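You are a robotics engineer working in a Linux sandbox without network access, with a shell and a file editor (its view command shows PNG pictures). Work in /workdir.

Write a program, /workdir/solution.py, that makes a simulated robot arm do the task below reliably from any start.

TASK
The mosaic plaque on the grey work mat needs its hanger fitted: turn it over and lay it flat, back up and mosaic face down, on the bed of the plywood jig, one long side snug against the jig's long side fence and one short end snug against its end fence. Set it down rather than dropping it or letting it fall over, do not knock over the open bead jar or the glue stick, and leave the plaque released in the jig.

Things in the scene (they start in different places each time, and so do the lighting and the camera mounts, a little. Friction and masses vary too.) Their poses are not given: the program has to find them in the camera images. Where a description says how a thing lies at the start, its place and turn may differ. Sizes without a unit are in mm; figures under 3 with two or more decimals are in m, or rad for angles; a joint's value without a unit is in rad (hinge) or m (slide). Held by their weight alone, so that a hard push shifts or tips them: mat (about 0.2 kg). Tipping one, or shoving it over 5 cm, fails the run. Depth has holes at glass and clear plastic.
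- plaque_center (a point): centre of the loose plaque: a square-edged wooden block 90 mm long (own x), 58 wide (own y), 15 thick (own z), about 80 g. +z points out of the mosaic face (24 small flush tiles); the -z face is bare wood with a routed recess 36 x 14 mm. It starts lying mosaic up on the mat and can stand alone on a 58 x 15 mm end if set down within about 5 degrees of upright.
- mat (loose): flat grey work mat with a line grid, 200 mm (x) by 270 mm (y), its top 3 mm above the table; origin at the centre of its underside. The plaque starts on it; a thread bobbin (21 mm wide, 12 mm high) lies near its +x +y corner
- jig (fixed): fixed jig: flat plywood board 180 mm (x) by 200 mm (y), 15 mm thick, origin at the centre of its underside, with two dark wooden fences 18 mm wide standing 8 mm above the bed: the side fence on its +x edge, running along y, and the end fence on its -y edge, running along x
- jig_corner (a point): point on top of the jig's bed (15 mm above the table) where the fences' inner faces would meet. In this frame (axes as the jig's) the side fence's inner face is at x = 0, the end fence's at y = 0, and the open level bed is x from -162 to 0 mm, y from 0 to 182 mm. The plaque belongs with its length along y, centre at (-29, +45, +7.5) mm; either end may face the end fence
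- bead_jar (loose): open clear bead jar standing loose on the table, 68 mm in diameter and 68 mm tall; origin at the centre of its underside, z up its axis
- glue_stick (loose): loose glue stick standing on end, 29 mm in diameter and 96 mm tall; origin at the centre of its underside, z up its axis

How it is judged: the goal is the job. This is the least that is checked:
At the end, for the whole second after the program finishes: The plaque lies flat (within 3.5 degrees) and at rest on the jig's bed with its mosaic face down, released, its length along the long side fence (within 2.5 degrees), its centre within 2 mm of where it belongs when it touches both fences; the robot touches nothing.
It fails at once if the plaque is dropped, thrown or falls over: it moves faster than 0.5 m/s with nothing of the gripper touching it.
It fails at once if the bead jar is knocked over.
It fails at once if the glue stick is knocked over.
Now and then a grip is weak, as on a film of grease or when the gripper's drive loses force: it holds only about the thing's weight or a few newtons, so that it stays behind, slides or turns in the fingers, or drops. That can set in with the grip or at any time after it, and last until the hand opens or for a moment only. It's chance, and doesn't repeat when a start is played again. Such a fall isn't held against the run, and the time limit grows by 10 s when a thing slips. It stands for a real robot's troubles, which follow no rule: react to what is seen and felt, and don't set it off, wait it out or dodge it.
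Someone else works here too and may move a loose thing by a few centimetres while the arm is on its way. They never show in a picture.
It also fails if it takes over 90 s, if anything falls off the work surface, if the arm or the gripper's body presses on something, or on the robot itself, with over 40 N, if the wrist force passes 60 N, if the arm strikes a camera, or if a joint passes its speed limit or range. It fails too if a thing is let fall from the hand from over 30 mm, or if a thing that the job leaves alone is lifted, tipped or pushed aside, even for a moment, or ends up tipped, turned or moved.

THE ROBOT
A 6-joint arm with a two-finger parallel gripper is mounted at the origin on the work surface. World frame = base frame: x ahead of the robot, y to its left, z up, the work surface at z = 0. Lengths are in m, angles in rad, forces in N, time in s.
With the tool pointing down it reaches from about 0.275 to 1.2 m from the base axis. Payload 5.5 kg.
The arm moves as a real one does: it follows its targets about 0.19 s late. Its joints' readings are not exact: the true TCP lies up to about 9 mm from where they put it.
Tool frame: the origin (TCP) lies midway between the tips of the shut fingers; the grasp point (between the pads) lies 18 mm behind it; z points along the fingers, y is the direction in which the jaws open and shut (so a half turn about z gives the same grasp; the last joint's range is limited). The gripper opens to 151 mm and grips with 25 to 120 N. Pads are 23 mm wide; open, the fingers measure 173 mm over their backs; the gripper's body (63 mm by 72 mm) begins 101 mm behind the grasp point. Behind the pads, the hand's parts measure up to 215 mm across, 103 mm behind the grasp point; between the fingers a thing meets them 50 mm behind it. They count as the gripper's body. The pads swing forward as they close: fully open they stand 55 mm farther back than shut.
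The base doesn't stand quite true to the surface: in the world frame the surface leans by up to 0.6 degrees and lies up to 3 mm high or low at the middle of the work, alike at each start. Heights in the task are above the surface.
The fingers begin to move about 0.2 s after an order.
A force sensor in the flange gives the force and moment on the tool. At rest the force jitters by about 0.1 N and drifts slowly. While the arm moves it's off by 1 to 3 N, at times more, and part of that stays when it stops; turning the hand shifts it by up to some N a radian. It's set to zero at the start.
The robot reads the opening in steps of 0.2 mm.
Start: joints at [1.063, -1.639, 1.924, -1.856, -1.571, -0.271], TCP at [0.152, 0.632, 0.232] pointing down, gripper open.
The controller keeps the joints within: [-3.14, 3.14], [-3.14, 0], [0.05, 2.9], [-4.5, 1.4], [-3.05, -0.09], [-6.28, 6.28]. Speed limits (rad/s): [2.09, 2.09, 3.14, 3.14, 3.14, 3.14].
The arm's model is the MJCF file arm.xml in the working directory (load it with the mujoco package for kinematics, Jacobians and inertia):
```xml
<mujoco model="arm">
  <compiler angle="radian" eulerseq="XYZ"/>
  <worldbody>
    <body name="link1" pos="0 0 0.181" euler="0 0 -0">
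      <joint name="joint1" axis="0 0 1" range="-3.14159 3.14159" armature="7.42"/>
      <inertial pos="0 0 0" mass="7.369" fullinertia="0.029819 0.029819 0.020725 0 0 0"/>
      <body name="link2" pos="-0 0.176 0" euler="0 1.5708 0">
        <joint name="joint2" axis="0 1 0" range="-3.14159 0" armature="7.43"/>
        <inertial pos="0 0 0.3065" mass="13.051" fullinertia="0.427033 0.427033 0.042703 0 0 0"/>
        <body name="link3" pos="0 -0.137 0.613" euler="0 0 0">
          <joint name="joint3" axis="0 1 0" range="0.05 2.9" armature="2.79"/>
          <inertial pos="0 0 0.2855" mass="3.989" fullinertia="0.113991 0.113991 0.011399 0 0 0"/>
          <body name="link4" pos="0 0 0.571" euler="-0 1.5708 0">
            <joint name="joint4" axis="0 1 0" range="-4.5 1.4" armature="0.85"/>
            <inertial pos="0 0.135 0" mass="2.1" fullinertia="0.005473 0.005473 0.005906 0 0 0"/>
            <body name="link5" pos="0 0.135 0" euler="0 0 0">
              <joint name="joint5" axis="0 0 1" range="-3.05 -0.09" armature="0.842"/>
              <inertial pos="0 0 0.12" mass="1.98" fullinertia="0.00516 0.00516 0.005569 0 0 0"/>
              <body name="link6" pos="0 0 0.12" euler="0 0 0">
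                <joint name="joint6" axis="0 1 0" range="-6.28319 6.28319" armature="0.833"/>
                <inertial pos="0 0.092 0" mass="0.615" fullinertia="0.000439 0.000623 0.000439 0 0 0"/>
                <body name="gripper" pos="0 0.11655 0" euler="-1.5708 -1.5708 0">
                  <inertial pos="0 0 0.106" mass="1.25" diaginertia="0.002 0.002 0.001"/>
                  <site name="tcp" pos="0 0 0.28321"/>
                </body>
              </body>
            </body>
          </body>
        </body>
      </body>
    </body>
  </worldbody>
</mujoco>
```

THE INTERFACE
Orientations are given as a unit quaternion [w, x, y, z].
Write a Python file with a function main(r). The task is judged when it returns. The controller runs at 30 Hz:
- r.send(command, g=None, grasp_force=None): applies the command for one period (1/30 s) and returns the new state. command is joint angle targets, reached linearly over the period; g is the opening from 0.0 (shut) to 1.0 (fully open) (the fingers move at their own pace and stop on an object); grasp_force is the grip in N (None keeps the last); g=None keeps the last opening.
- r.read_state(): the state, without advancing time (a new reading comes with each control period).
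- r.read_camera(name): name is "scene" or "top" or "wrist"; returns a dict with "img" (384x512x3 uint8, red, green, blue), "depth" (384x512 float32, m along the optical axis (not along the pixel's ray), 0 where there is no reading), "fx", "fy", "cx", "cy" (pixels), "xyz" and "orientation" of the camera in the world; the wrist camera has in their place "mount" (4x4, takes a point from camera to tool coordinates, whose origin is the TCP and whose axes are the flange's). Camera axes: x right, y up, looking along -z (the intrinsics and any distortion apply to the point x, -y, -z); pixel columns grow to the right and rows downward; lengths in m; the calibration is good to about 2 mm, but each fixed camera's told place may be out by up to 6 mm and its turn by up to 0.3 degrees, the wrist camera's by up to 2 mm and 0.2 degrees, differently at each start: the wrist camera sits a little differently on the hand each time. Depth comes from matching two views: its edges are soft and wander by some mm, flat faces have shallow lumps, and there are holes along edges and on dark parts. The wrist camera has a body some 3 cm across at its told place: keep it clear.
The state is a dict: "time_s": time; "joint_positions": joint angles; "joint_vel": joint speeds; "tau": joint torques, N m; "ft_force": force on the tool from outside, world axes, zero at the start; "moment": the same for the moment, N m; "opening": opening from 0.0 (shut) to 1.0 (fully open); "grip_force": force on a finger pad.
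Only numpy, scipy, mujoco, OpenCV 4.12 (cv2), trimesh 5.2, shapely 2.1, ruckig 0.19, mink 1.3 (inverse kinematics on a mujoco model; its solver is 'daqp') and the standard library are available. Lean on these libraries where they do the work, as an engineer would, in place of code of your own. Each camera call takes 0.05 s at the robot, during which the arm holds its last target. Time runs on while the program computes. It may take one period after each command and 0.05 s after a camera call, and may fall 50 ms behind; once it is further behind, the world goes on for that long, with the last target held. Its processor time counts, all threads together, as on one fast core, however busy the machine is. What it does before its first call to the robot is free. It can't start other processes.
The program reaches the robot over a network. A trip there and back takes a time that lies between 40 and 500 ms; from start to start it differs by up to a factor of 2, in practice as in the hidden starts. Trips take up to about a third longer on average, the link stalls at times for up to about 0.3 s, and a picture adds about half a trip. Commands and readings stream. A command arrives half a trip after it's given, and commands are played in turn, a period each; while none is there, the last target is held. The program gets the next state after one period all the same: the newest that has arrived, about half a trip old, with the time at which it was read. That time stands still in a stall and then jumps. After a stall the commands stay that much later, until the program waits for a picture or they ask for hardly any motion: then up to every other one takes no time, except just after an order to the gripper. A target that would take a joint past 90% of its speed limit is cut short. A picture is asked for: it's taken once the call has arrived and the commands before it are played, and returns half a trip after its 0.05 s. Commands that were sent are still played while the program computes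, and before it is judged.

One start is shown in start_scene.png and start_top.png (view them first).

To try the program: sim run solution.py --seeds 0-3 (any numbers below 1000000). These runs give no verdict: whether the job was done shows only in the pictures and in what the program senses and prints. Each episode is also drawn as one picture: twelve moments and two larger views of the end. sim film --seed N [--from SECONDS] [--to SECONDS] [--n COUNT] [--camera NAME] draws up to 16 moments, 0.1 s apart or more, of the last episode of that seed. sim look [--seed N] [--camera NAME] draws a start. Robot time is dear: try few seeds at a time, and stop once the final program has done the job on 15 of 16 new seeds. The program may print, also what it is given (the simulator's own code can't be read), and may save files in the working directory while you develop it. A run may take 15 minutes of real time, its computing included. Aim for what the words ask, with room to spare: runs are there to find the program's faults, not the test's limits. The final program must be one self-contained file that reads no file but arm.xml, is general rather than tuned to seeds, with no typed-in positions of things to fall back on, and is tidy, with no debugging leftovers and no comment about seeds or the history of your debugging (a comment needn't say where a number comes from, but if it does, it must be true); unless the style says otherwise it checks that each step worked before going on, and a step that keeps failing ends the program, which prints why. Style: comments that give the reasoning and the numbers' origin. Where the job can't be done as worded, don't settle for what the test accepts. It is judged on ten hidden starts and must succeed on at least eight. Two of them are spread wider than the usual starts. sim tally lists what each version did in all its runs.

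View /workdir/start_scene.png

View /workdir/start_top.png

```bash
cd /workdir; ls -la; cat arm.xml | head -5; sim --help; sim run --help; nproc
```

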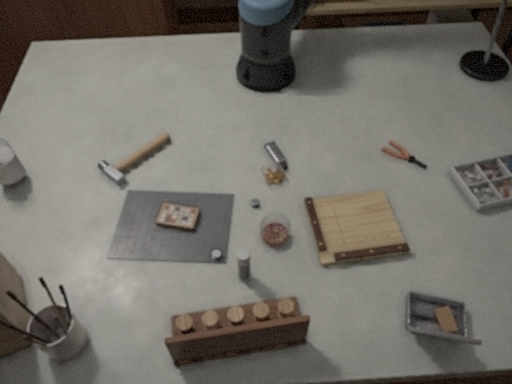

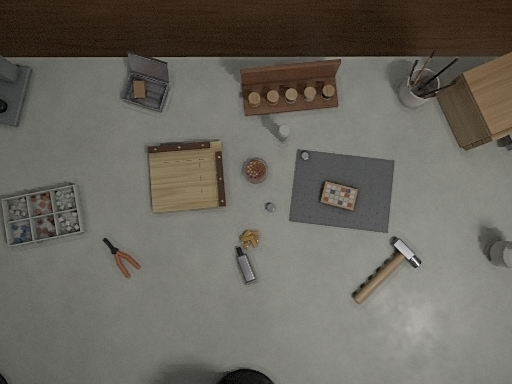

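```text
total 536
drwxr-xr-x  3 agent agent   4096 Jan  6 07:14 .
drwxr-xr-x 23 root  root    4096 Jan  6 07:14 ..
-rw-r--r--  1 agent agent   1917 Jan  1  1970 arm.xml
drwxr-xr-x  2 agent agent   4096 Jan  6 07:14 pics
-rw-r--r--  1 agent agent 269210 Jan  1  1970 start_scene.png
-rw-r--r--  1 agent agent 261121 Jan  1  1970 start_top.png
<mujoco model="arm">
  <compiler angle="radian" eulerseq="XYZ"/>
  <worldbody>
    <body name="link1" pos="0 0 0.181" euler="0 0 -0">
      <joint name="joint1" axis="0 0 1" range="-3.14159 3.14159" armature="7.42"/>
usage: sim [-h] {run,look,film,tally} ...

positional arguments:
  {run,look,film,tally}

options:
  -h, --help            show this help message and exit
usage: sim run [-h] [--seeds SEEDS] [--film] program

positional arguments:
  program

options:
  -h, --help     show this help message and exit
  --seeds SEEDS
  --film
4
```

```bash
cd /workdir; sim look --help; sim film --help; for s in 0 1 2 3 4 5; do sim look --seed $s; done; ls pics
```

```text
usage: sim look [-h] [--seed SEED] [--camera CAMERA]

options:
  -h, --help       show this help message and exit
  --seed SEED
  --camera CAMERA
usage: sim film [-h] [--seed SEED] [--from START] [--to STOP] [--n N]
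                [--camera CAMERA]

options:
  -h, --help       show this help message and exit
  --seed SEED
  --from START
  --to STOP
  --n N
  --camera CAMERA
picture: /workdir/pics/look_1.png
picture: /workdir/pics/look_2.png
picture: /workdir/pics/look_3.png
picture: /workdir/pics/look_4.png
picture: /workdir/pics/look_5.png
picture: /workdir/pics/look_6.png
look_1.png
look_2.png
look_3.png
look_4.png
look_5.png
look_6.png
```

```bash
cd /workdir; python -c "
import cv2,numpy as np
I=[cv2.imread(f'pics/look_{i}.png') for i in range(1,7)]
print(I[0].shape)
cv2.imwrite('m.png',np.vstack([np.hstack(I[i:i+2]) for i in (0,2,4)]))"
```

View /workdir/m.png

```text
(384, 512, 3)
```

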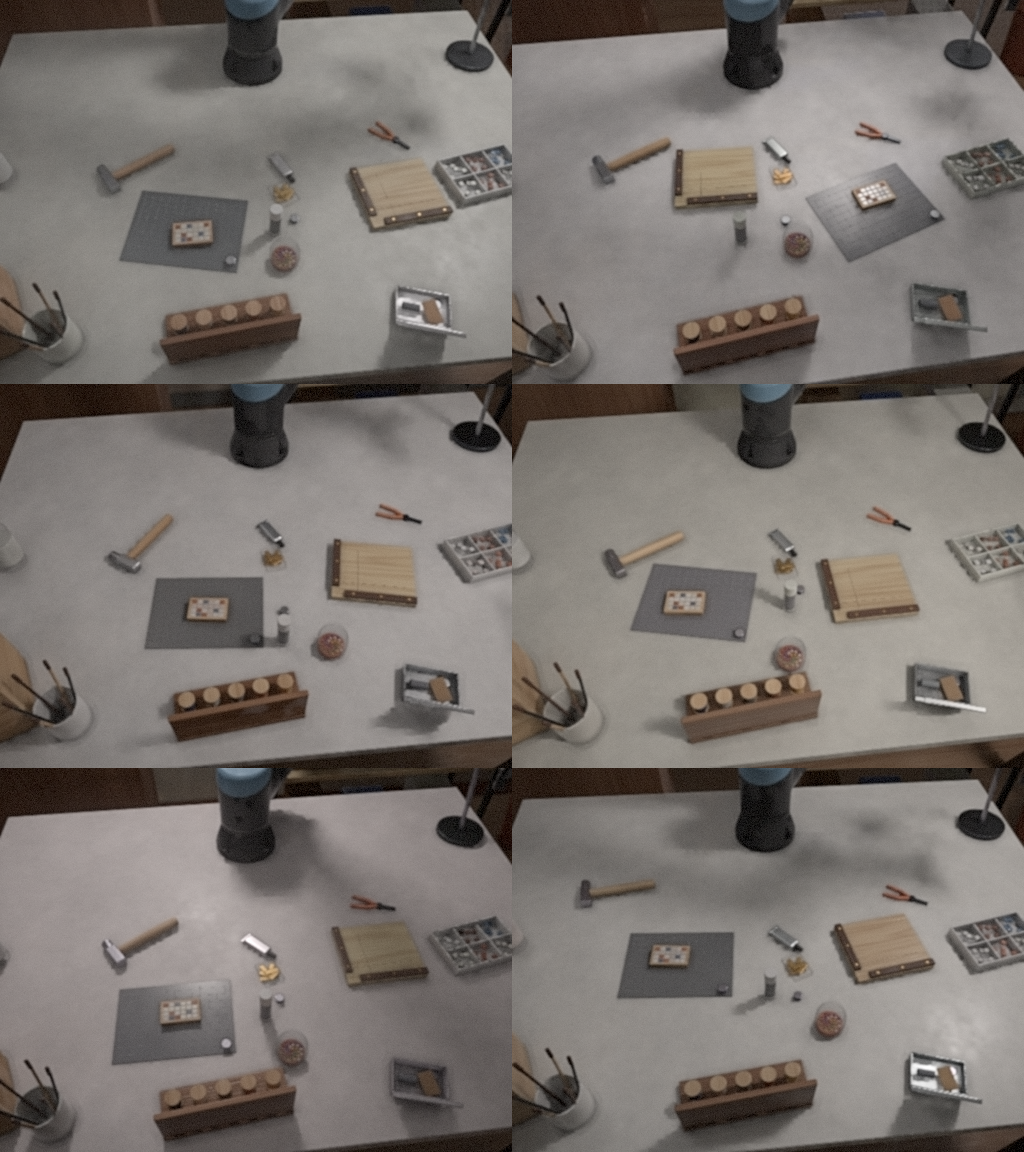

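```bash
cd /workdir; rm pics/*; for s in $(seq 6 25); do sim look --seed $s --camera top; done >/dev/null; ls pics; python -c "
import cv2,numpy as np,glob,re
F=sorted(glob.glob('pics/look_*.png'),key=lambda f:int(re.findall(r'\d+',f)[0]))
I=[cv2.imread(f)[30:330,30:482] for f in F]
cv2.imwrite('m.png',np.vstack([np.hstack(I[i:i+4]) for i in range(0,20,4)]))"
```

View /workdir/m.png

```text
look_10.png
look_11.png
look_12.png
look_13.png
look_14.png
look_15.png
look_16.png
look_17.png
look_18.png
look_19.png
look_20.png
look_21.png
look_22.png
look_23.png
look_24.png
look_25.png
look_26.png
look_7.png
look_8.png
look_9.png
```

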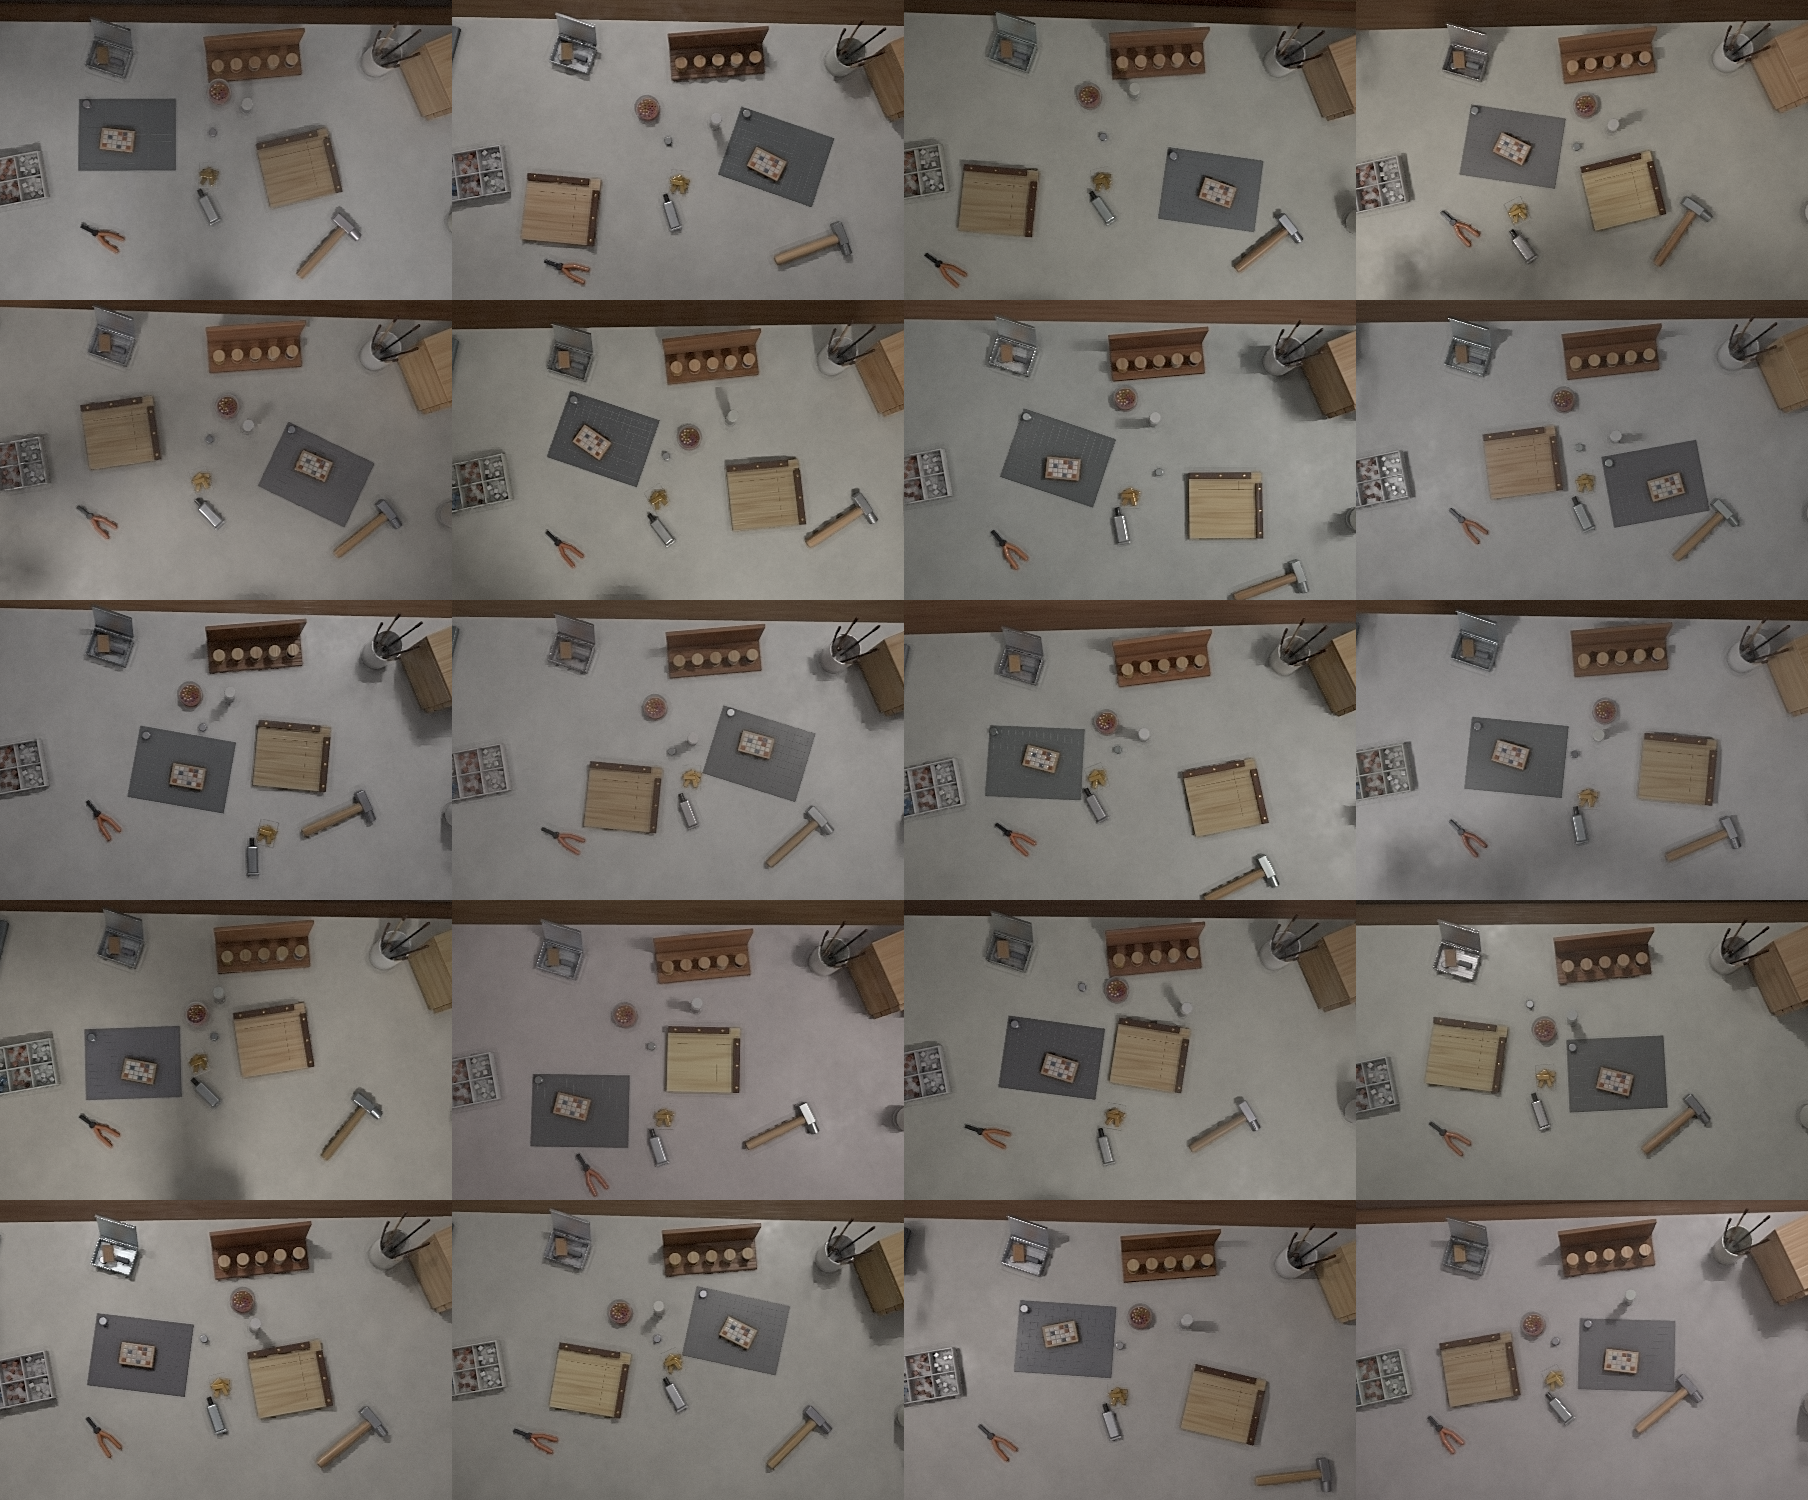

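```bash
cd /workdir; rm pics/*; mkdir -p dev; cat > dev/p1.py <<'E'
import numpy as np, pickle, time
def main(r):
    s=r.read_state(); print(s)
    out={}
    for n in ("top","scene","wrist"):
        c=r.read_camera(n); out[n]=c
        print(n,{k:v for k,v in c.items() if k not in('img','depth')}, r.read_state()['time_s'])
    q=np.array(s['joint_positions'])
    log=[]
    for g in (0.7,0.4,0.0):
        for i in range(45):
            s=r.send(q,g=g); log.append((g,s['time_s'],s['opening'],s['grip_force']))
        out[g]=r.read_camera('wrist'); out[g]['s']=r.read_state()
    out['log']=log
    pickle.dump(out,open('dev/p1.pkl','wb'))
E
sim run dev/p1.py --seeds 0; ls pics dev
```

```text
seed 0: ran (6.6 s)
  peaks (forces smoothed over 0.04 s; joint_speed as a share of its limit): {'wrist_N': 0.3, 'joint_speed': 0.0}
  printed:
    {'time_s': 0.0, 'joint_positions': array([ 1.06299329, -1.63870342,  1.92421255, -1.85629742, -1.57079959,
           -0.27101735]), 'joint_vel': array([ 0.00088748, -0.00040037, -0.00131671, -0.00067805, -0.00075934,
            0.00011798]), 'tau': array([ 3.62722863e-01, -4.09820627e+01, -4.69877649e+01, -4.48959219e+00,
            1.97828829e-02,  1.88151881e-03]), 'ft_force': array([0., 0., 0.]), 'moment': array([-4.11421788e-05, -5.78883600e-04,  3.50172710e-04]), 'grip_force': 0.0, 'opening': 1.0005172413793104}
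    top {'fx': 431.9815249949212, 'fy': 431.9815249949212, 'cx': 258.72966490212053, 'cy': 191.5862454924019, 'xyz': array([ 0.47488004, -0.05162762,  1.18096374]), 'orientation': array([-0.7041078 , -0.02339431,  0.02487137,  0.70927169])} 0.1
    scene {'fx': 440.81426979520745, 'fy': 440.81426979520745, 'cx': 255.97198255714068, 'cy': 199.66292370238116, 'xyz': array([ 1.15188232, -0.10394419,  0.89992072]), 'orientation': array([0.70455941, 0.22810971, 0.20299065, 0.64059097])} 0.2417
    wrist {'fx': 407.5640815223973, 'fy': 407.5640815223973, 'cx': 260.3743471902241, 'cy': 188.25241101679399, 'mount': array([[ 5.08851190e-04,  9.39512344e-01,  3.42514666e-01,
             9.33602960e-02],
           [ 9.99999837e-01, -5.66213052e-04,  6.74804512e-05,
            -9.42103594e-03],
           [ 2.57334991e-04,  3.42514576e-01, -9.39512479e-01,
            -2.23759032e-01],
           [ 0.00000000e+00,  0.00000000e+00,  0.00000000e+00,
             1.00000000e+00]])} 0.3667
seed 0 drawn, picture: /workdir/pics/film_1_0.png
1 run
dev:
p1.pkl
p1.py

pics:
film_1_0.png
```

```bash
cd /workdir; python -c "
import pickle,cv2,numpy as np
o=pickle.load(open('dev/p1.pkl','rb'))
def dv(d,a,b): 
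    v=cv2.applyColorMap(np.clip((d-a)/(b-a)*255,0,255).astype('u1'),cv2.COLORMAP_TURBO); v[d==0]=0; return v
K=['wrist',0.7,0.4,0.0]
A=np.hstack([o[k]['img'][...,::-1] for k in K]);B=np.hstack([dv(o[k]['depth'],.1,.6) for k in K])
C=np.hstack([o['top']['img'][...,::-1],dv(o['top']['depth'],1.05,1.25),o['scene']['img'][...,::-1],dv(o['scene']['depth'],.7,1.5)])
cv2.imwrite('m.png',np.vstack([A,B,C]))
for l in o['log'][::3]: print(l)
"
```

View /workdir/m.png

View /workdir/pics/film_1_0.png

```text
(0.7, 0.4083, 1.0005172413793104, 0.0)
(0.7, 0.5083, 1.0005172413793104, 0.0)
(0.7, 0.6083, 1.0005172413793104, 0.0)
(0.7, 0.7083, 0.9462068965517243, 0.0)
(0.7, 0.8083, 0.8581034482758623, 0.0)
(0.7, 0.9083, 0.7482758620689657, 0.0)
(0.7, 1.0, 0.7000000000000001, 0.0)
(0.7, 1.1083, 0.7000000000000001, 0.0)
(0.7, 1.2083, 0.7000000000000001, 0.0)
(0.7, 1.3083, 0.7000000000000001, 0.0)
(0.7, 1.4, 0.7000000000000001, 0.0)
(0.7, 1.5083, 0.7000000000000001, 0.0)
(0.7, 1.6083, 0.7000000000000001, 0.0)
(0.7, 1.7083, 0.7000000000000001, 0.0)
(0.7, 1.8083, 0.7000000000000001, 0.0)
(0.4, 2.0417, 0.7000000000000001, 0.0)
(0.4, 2.1417, 0.7000000000000001, 0.0)
(0.4, 2.2417, 0.7000000000000001, 0.0)
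(0.4, 2.3417, 0.6312068965517242, 0.0)
(0.4, 2.4417, 0.5262068965517243, 0.0)
(0.4, 2.5417, 0.42000000000000004, 0.0)
(0.4, 2.6417, 0.3994827586206897, 0.0)
(0.4, 2.7417, 0.3994827586206897, 0.0)
(0.4, 2.8417, 0.3994827586206897, 0.0)
(0.4, 2.9417, 0.3994827586206897, 0.0)
(0.4, 3.0417, 0.3994827586206897, 0.0)
(0.4, 3.1417, 0.3994827586206897, 0.0)
(0.4, 3.2417, 0.3994827586206897, 0.0)
(0.4, 3.3417, 0.3994827586206897, 0.0)
(0.4, 3.4417, 0.3994827586206897, 0.0)
(0.0, 3.675, 0.3994827586206897, 0.0)
(0.0, 3.775, 0.3994827586206897, 0.0)
(0.0, 3.875, 0.3994827586206897, 0.0)
(0.0, 3.975, 0.33189655172413796, 0.0)
(0.0, 4.075, 0.22568965517241382, 0.0)
(0.0, 4.175, 0.11948275862068966, 0.0)
(0.0, 4.275, 0.013275862068965517, 0.0)
(0.0, 4.375, 0.0, 0.0)
(0.0, 4.475, 0.0, 0.0)
(0.0, 4.575, 0.0, 0.0)
(0.0, 4.675, 0.0, 0.0)
(0.0, 4.775, 0.0, 0.0)
(0.0, 4.875, -0.0, 0.0)
(0.0, 4.975, 0.0, 0.0)
(0.0, 5.075, 0.0, 0.0)
```

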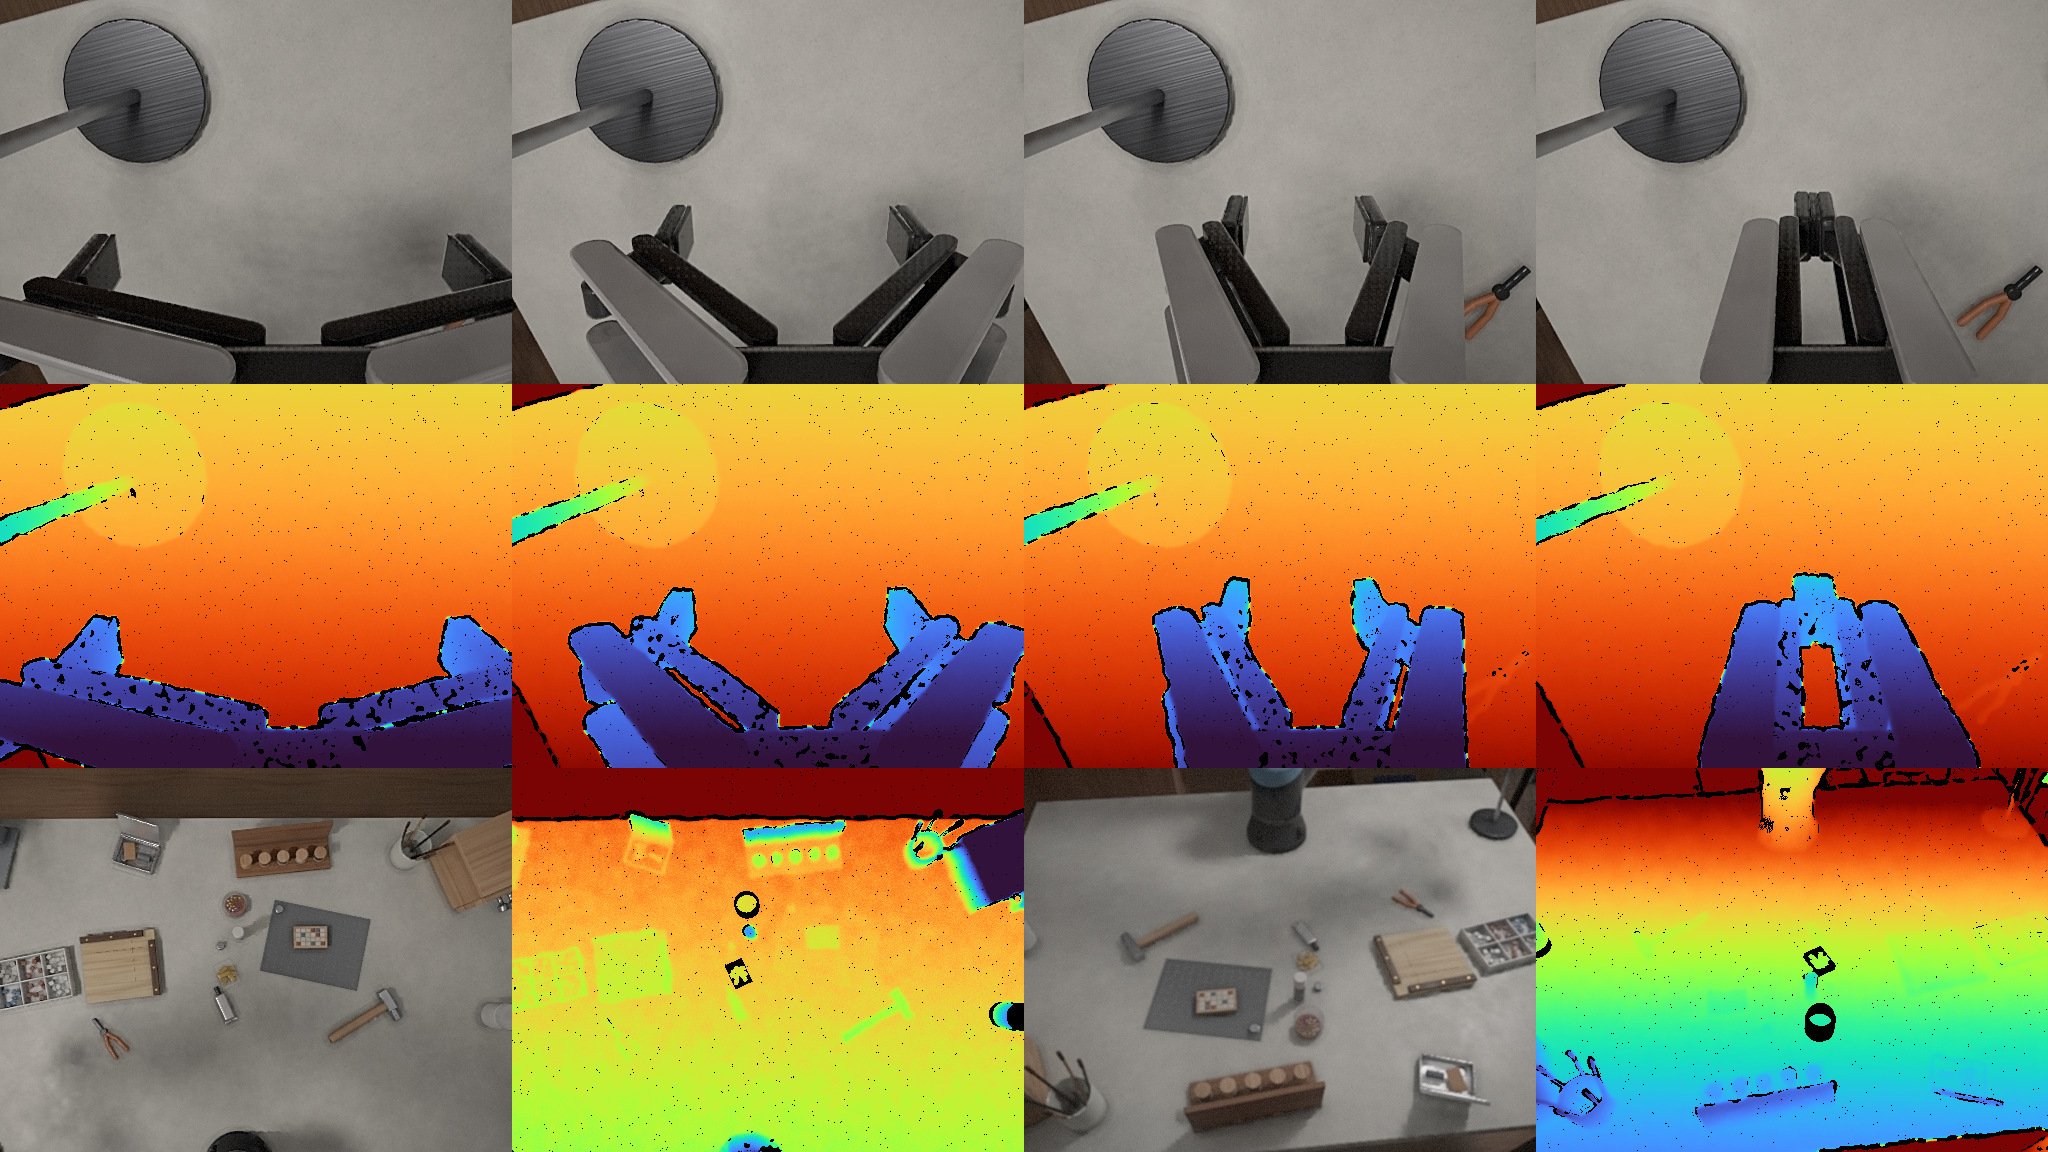

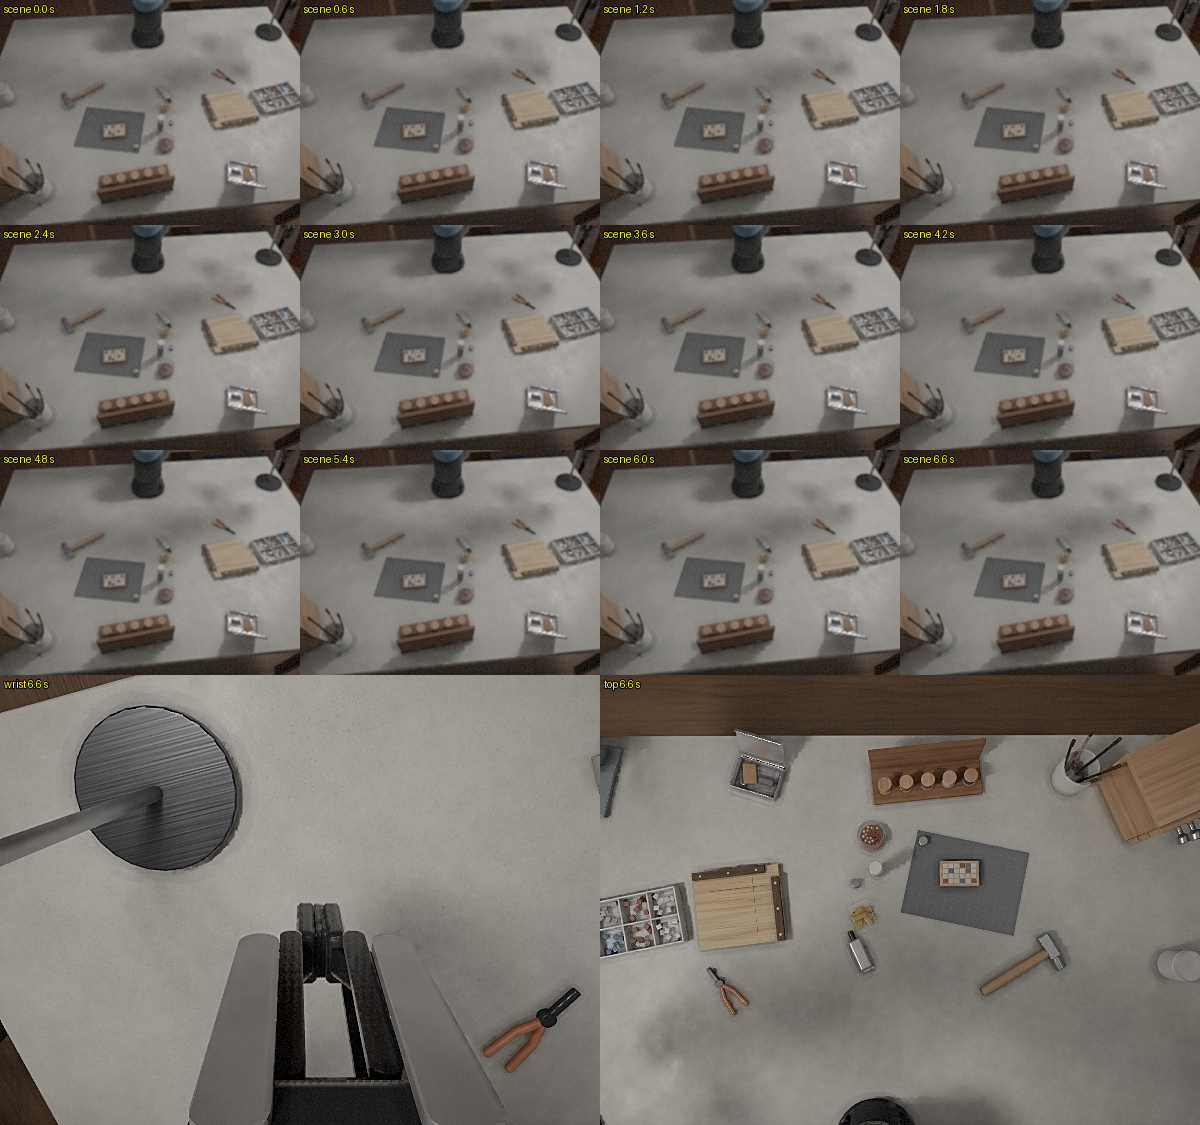

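```bash
cd /workdir; python -c "import matplotlib" ; cat > dev/a1.py <<'E'
import pickle,cv2,numpy as np
o=pickle.load(open('dev/p1.pkl','rb'))
ims=[]
for k in ['wrist',0.7,0.4,0.0]:
    c=o[k];d=c['depth'];v,u=np.mgrid[:384,:512]
    P=np.stack([(u-c['cx'])/c['fx']*d,-(v-c['cy'])/c['fy']*d,-d],-1)@c['mount'][:3,:3].T+c['mount'][:3,3]
    m=(d>0)&(d<.3)&(cv2.erode(((d>0)&(d<.3)).astype('u1'),np.ones((3,3)))>0)
    p=P[m]*1000; col=c['img'][m][:,::-1].astype(int)*1.5+20
    A=np.full((500,720,3),255,'u1');B=np.full((500,300,3),255,'u1')
    for im,cx in((A,360),(B,150)):
        for t in range(-150,160,10):
            cv2.line(im,(cx+t*3,0),(cx+t*3,500),(255,200,200) if t%50 else (255,0,0));cv2.line(im,(0,30-t*3),(800,30-t*3),(255,200,200) if t%50 else (255,0,0))
    r=np.clip(30-p[:,2]*3,0,499).astype(int)
    A[r,np.clip(360+p[:,1]*3,0,719).astype(int)]=col.clip(0,200);B[r,np.clip(150+p[:,0]*3,0,299).astype(int)]=col.clip(0,200)
    ims.append(np.hstack([A,B]))
cv2.imwrite('m.png',np.vstack([np.hstack(ims[:2]),np.hstack(ims[2:])]))
c=o['top'];d=c['depth'];v,u=np.mgrid[:384,:512]
from scipy.spatial.transform import Rotation as R
P=np.stack([(u-c['cx'])/c['fx']*d,-(v-c['cy'])/c['fy']*d,-d],-1)@R.from_quat(c['orientation'],scalar_first=True).as_matrix().T+c['xyz']
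for n,(uu,vv) in dict(rack=(285,60),rack2=(285,90),plaque=(310,168),jig=(115,200),glue=(238,165),jar=(235,137),t1=(250,300),t2=(100,300),t3=(400,300),t4=(200,100),tin=(140,55),box=(40,210),ham=(385,235),tube=(223,238)).items(): print(n,P[vv-1:vv+2,uu-1:uu+2].mean((0,1)).round(4))
print(P[280:320,200:300,2].std())
E
python dev/a1.py
```

View /workdir/m.png

```text
rack [ 0.8824 -0.1233  0.11  ]
rack2 [ 0.8225 -0.1262  0.0527]
plaque [ 0.617  -0.1933  0.0213]
jig [0.5345 0.3329 0.018 ]
glue [ 0.6006 -0.0079  0.2201]
jar [0.7028 0.0089 0.0227]
t1 [ 0.2624 -0.0287 -0.0035]
t2 [ 0.266   0.3755 -0.0011]
t3 [ 0.2598 -0.4332 -0.0006]
t4 [0.8105 0.1063 0.0052]
tin [0.9091 0.2526 0.0815]
box [0.5092 0.5366 0.0128]
ham [ 0.4355 -0.3902  0.0244]
tube [0.4305 0.0422 0.0184]
0.08741692136521736
Traceback (most recent call last):
  File "<string>", line 1, in <module>
    import matplotlib
ModuleNotFoundError: No module named 'matplotlib'
```

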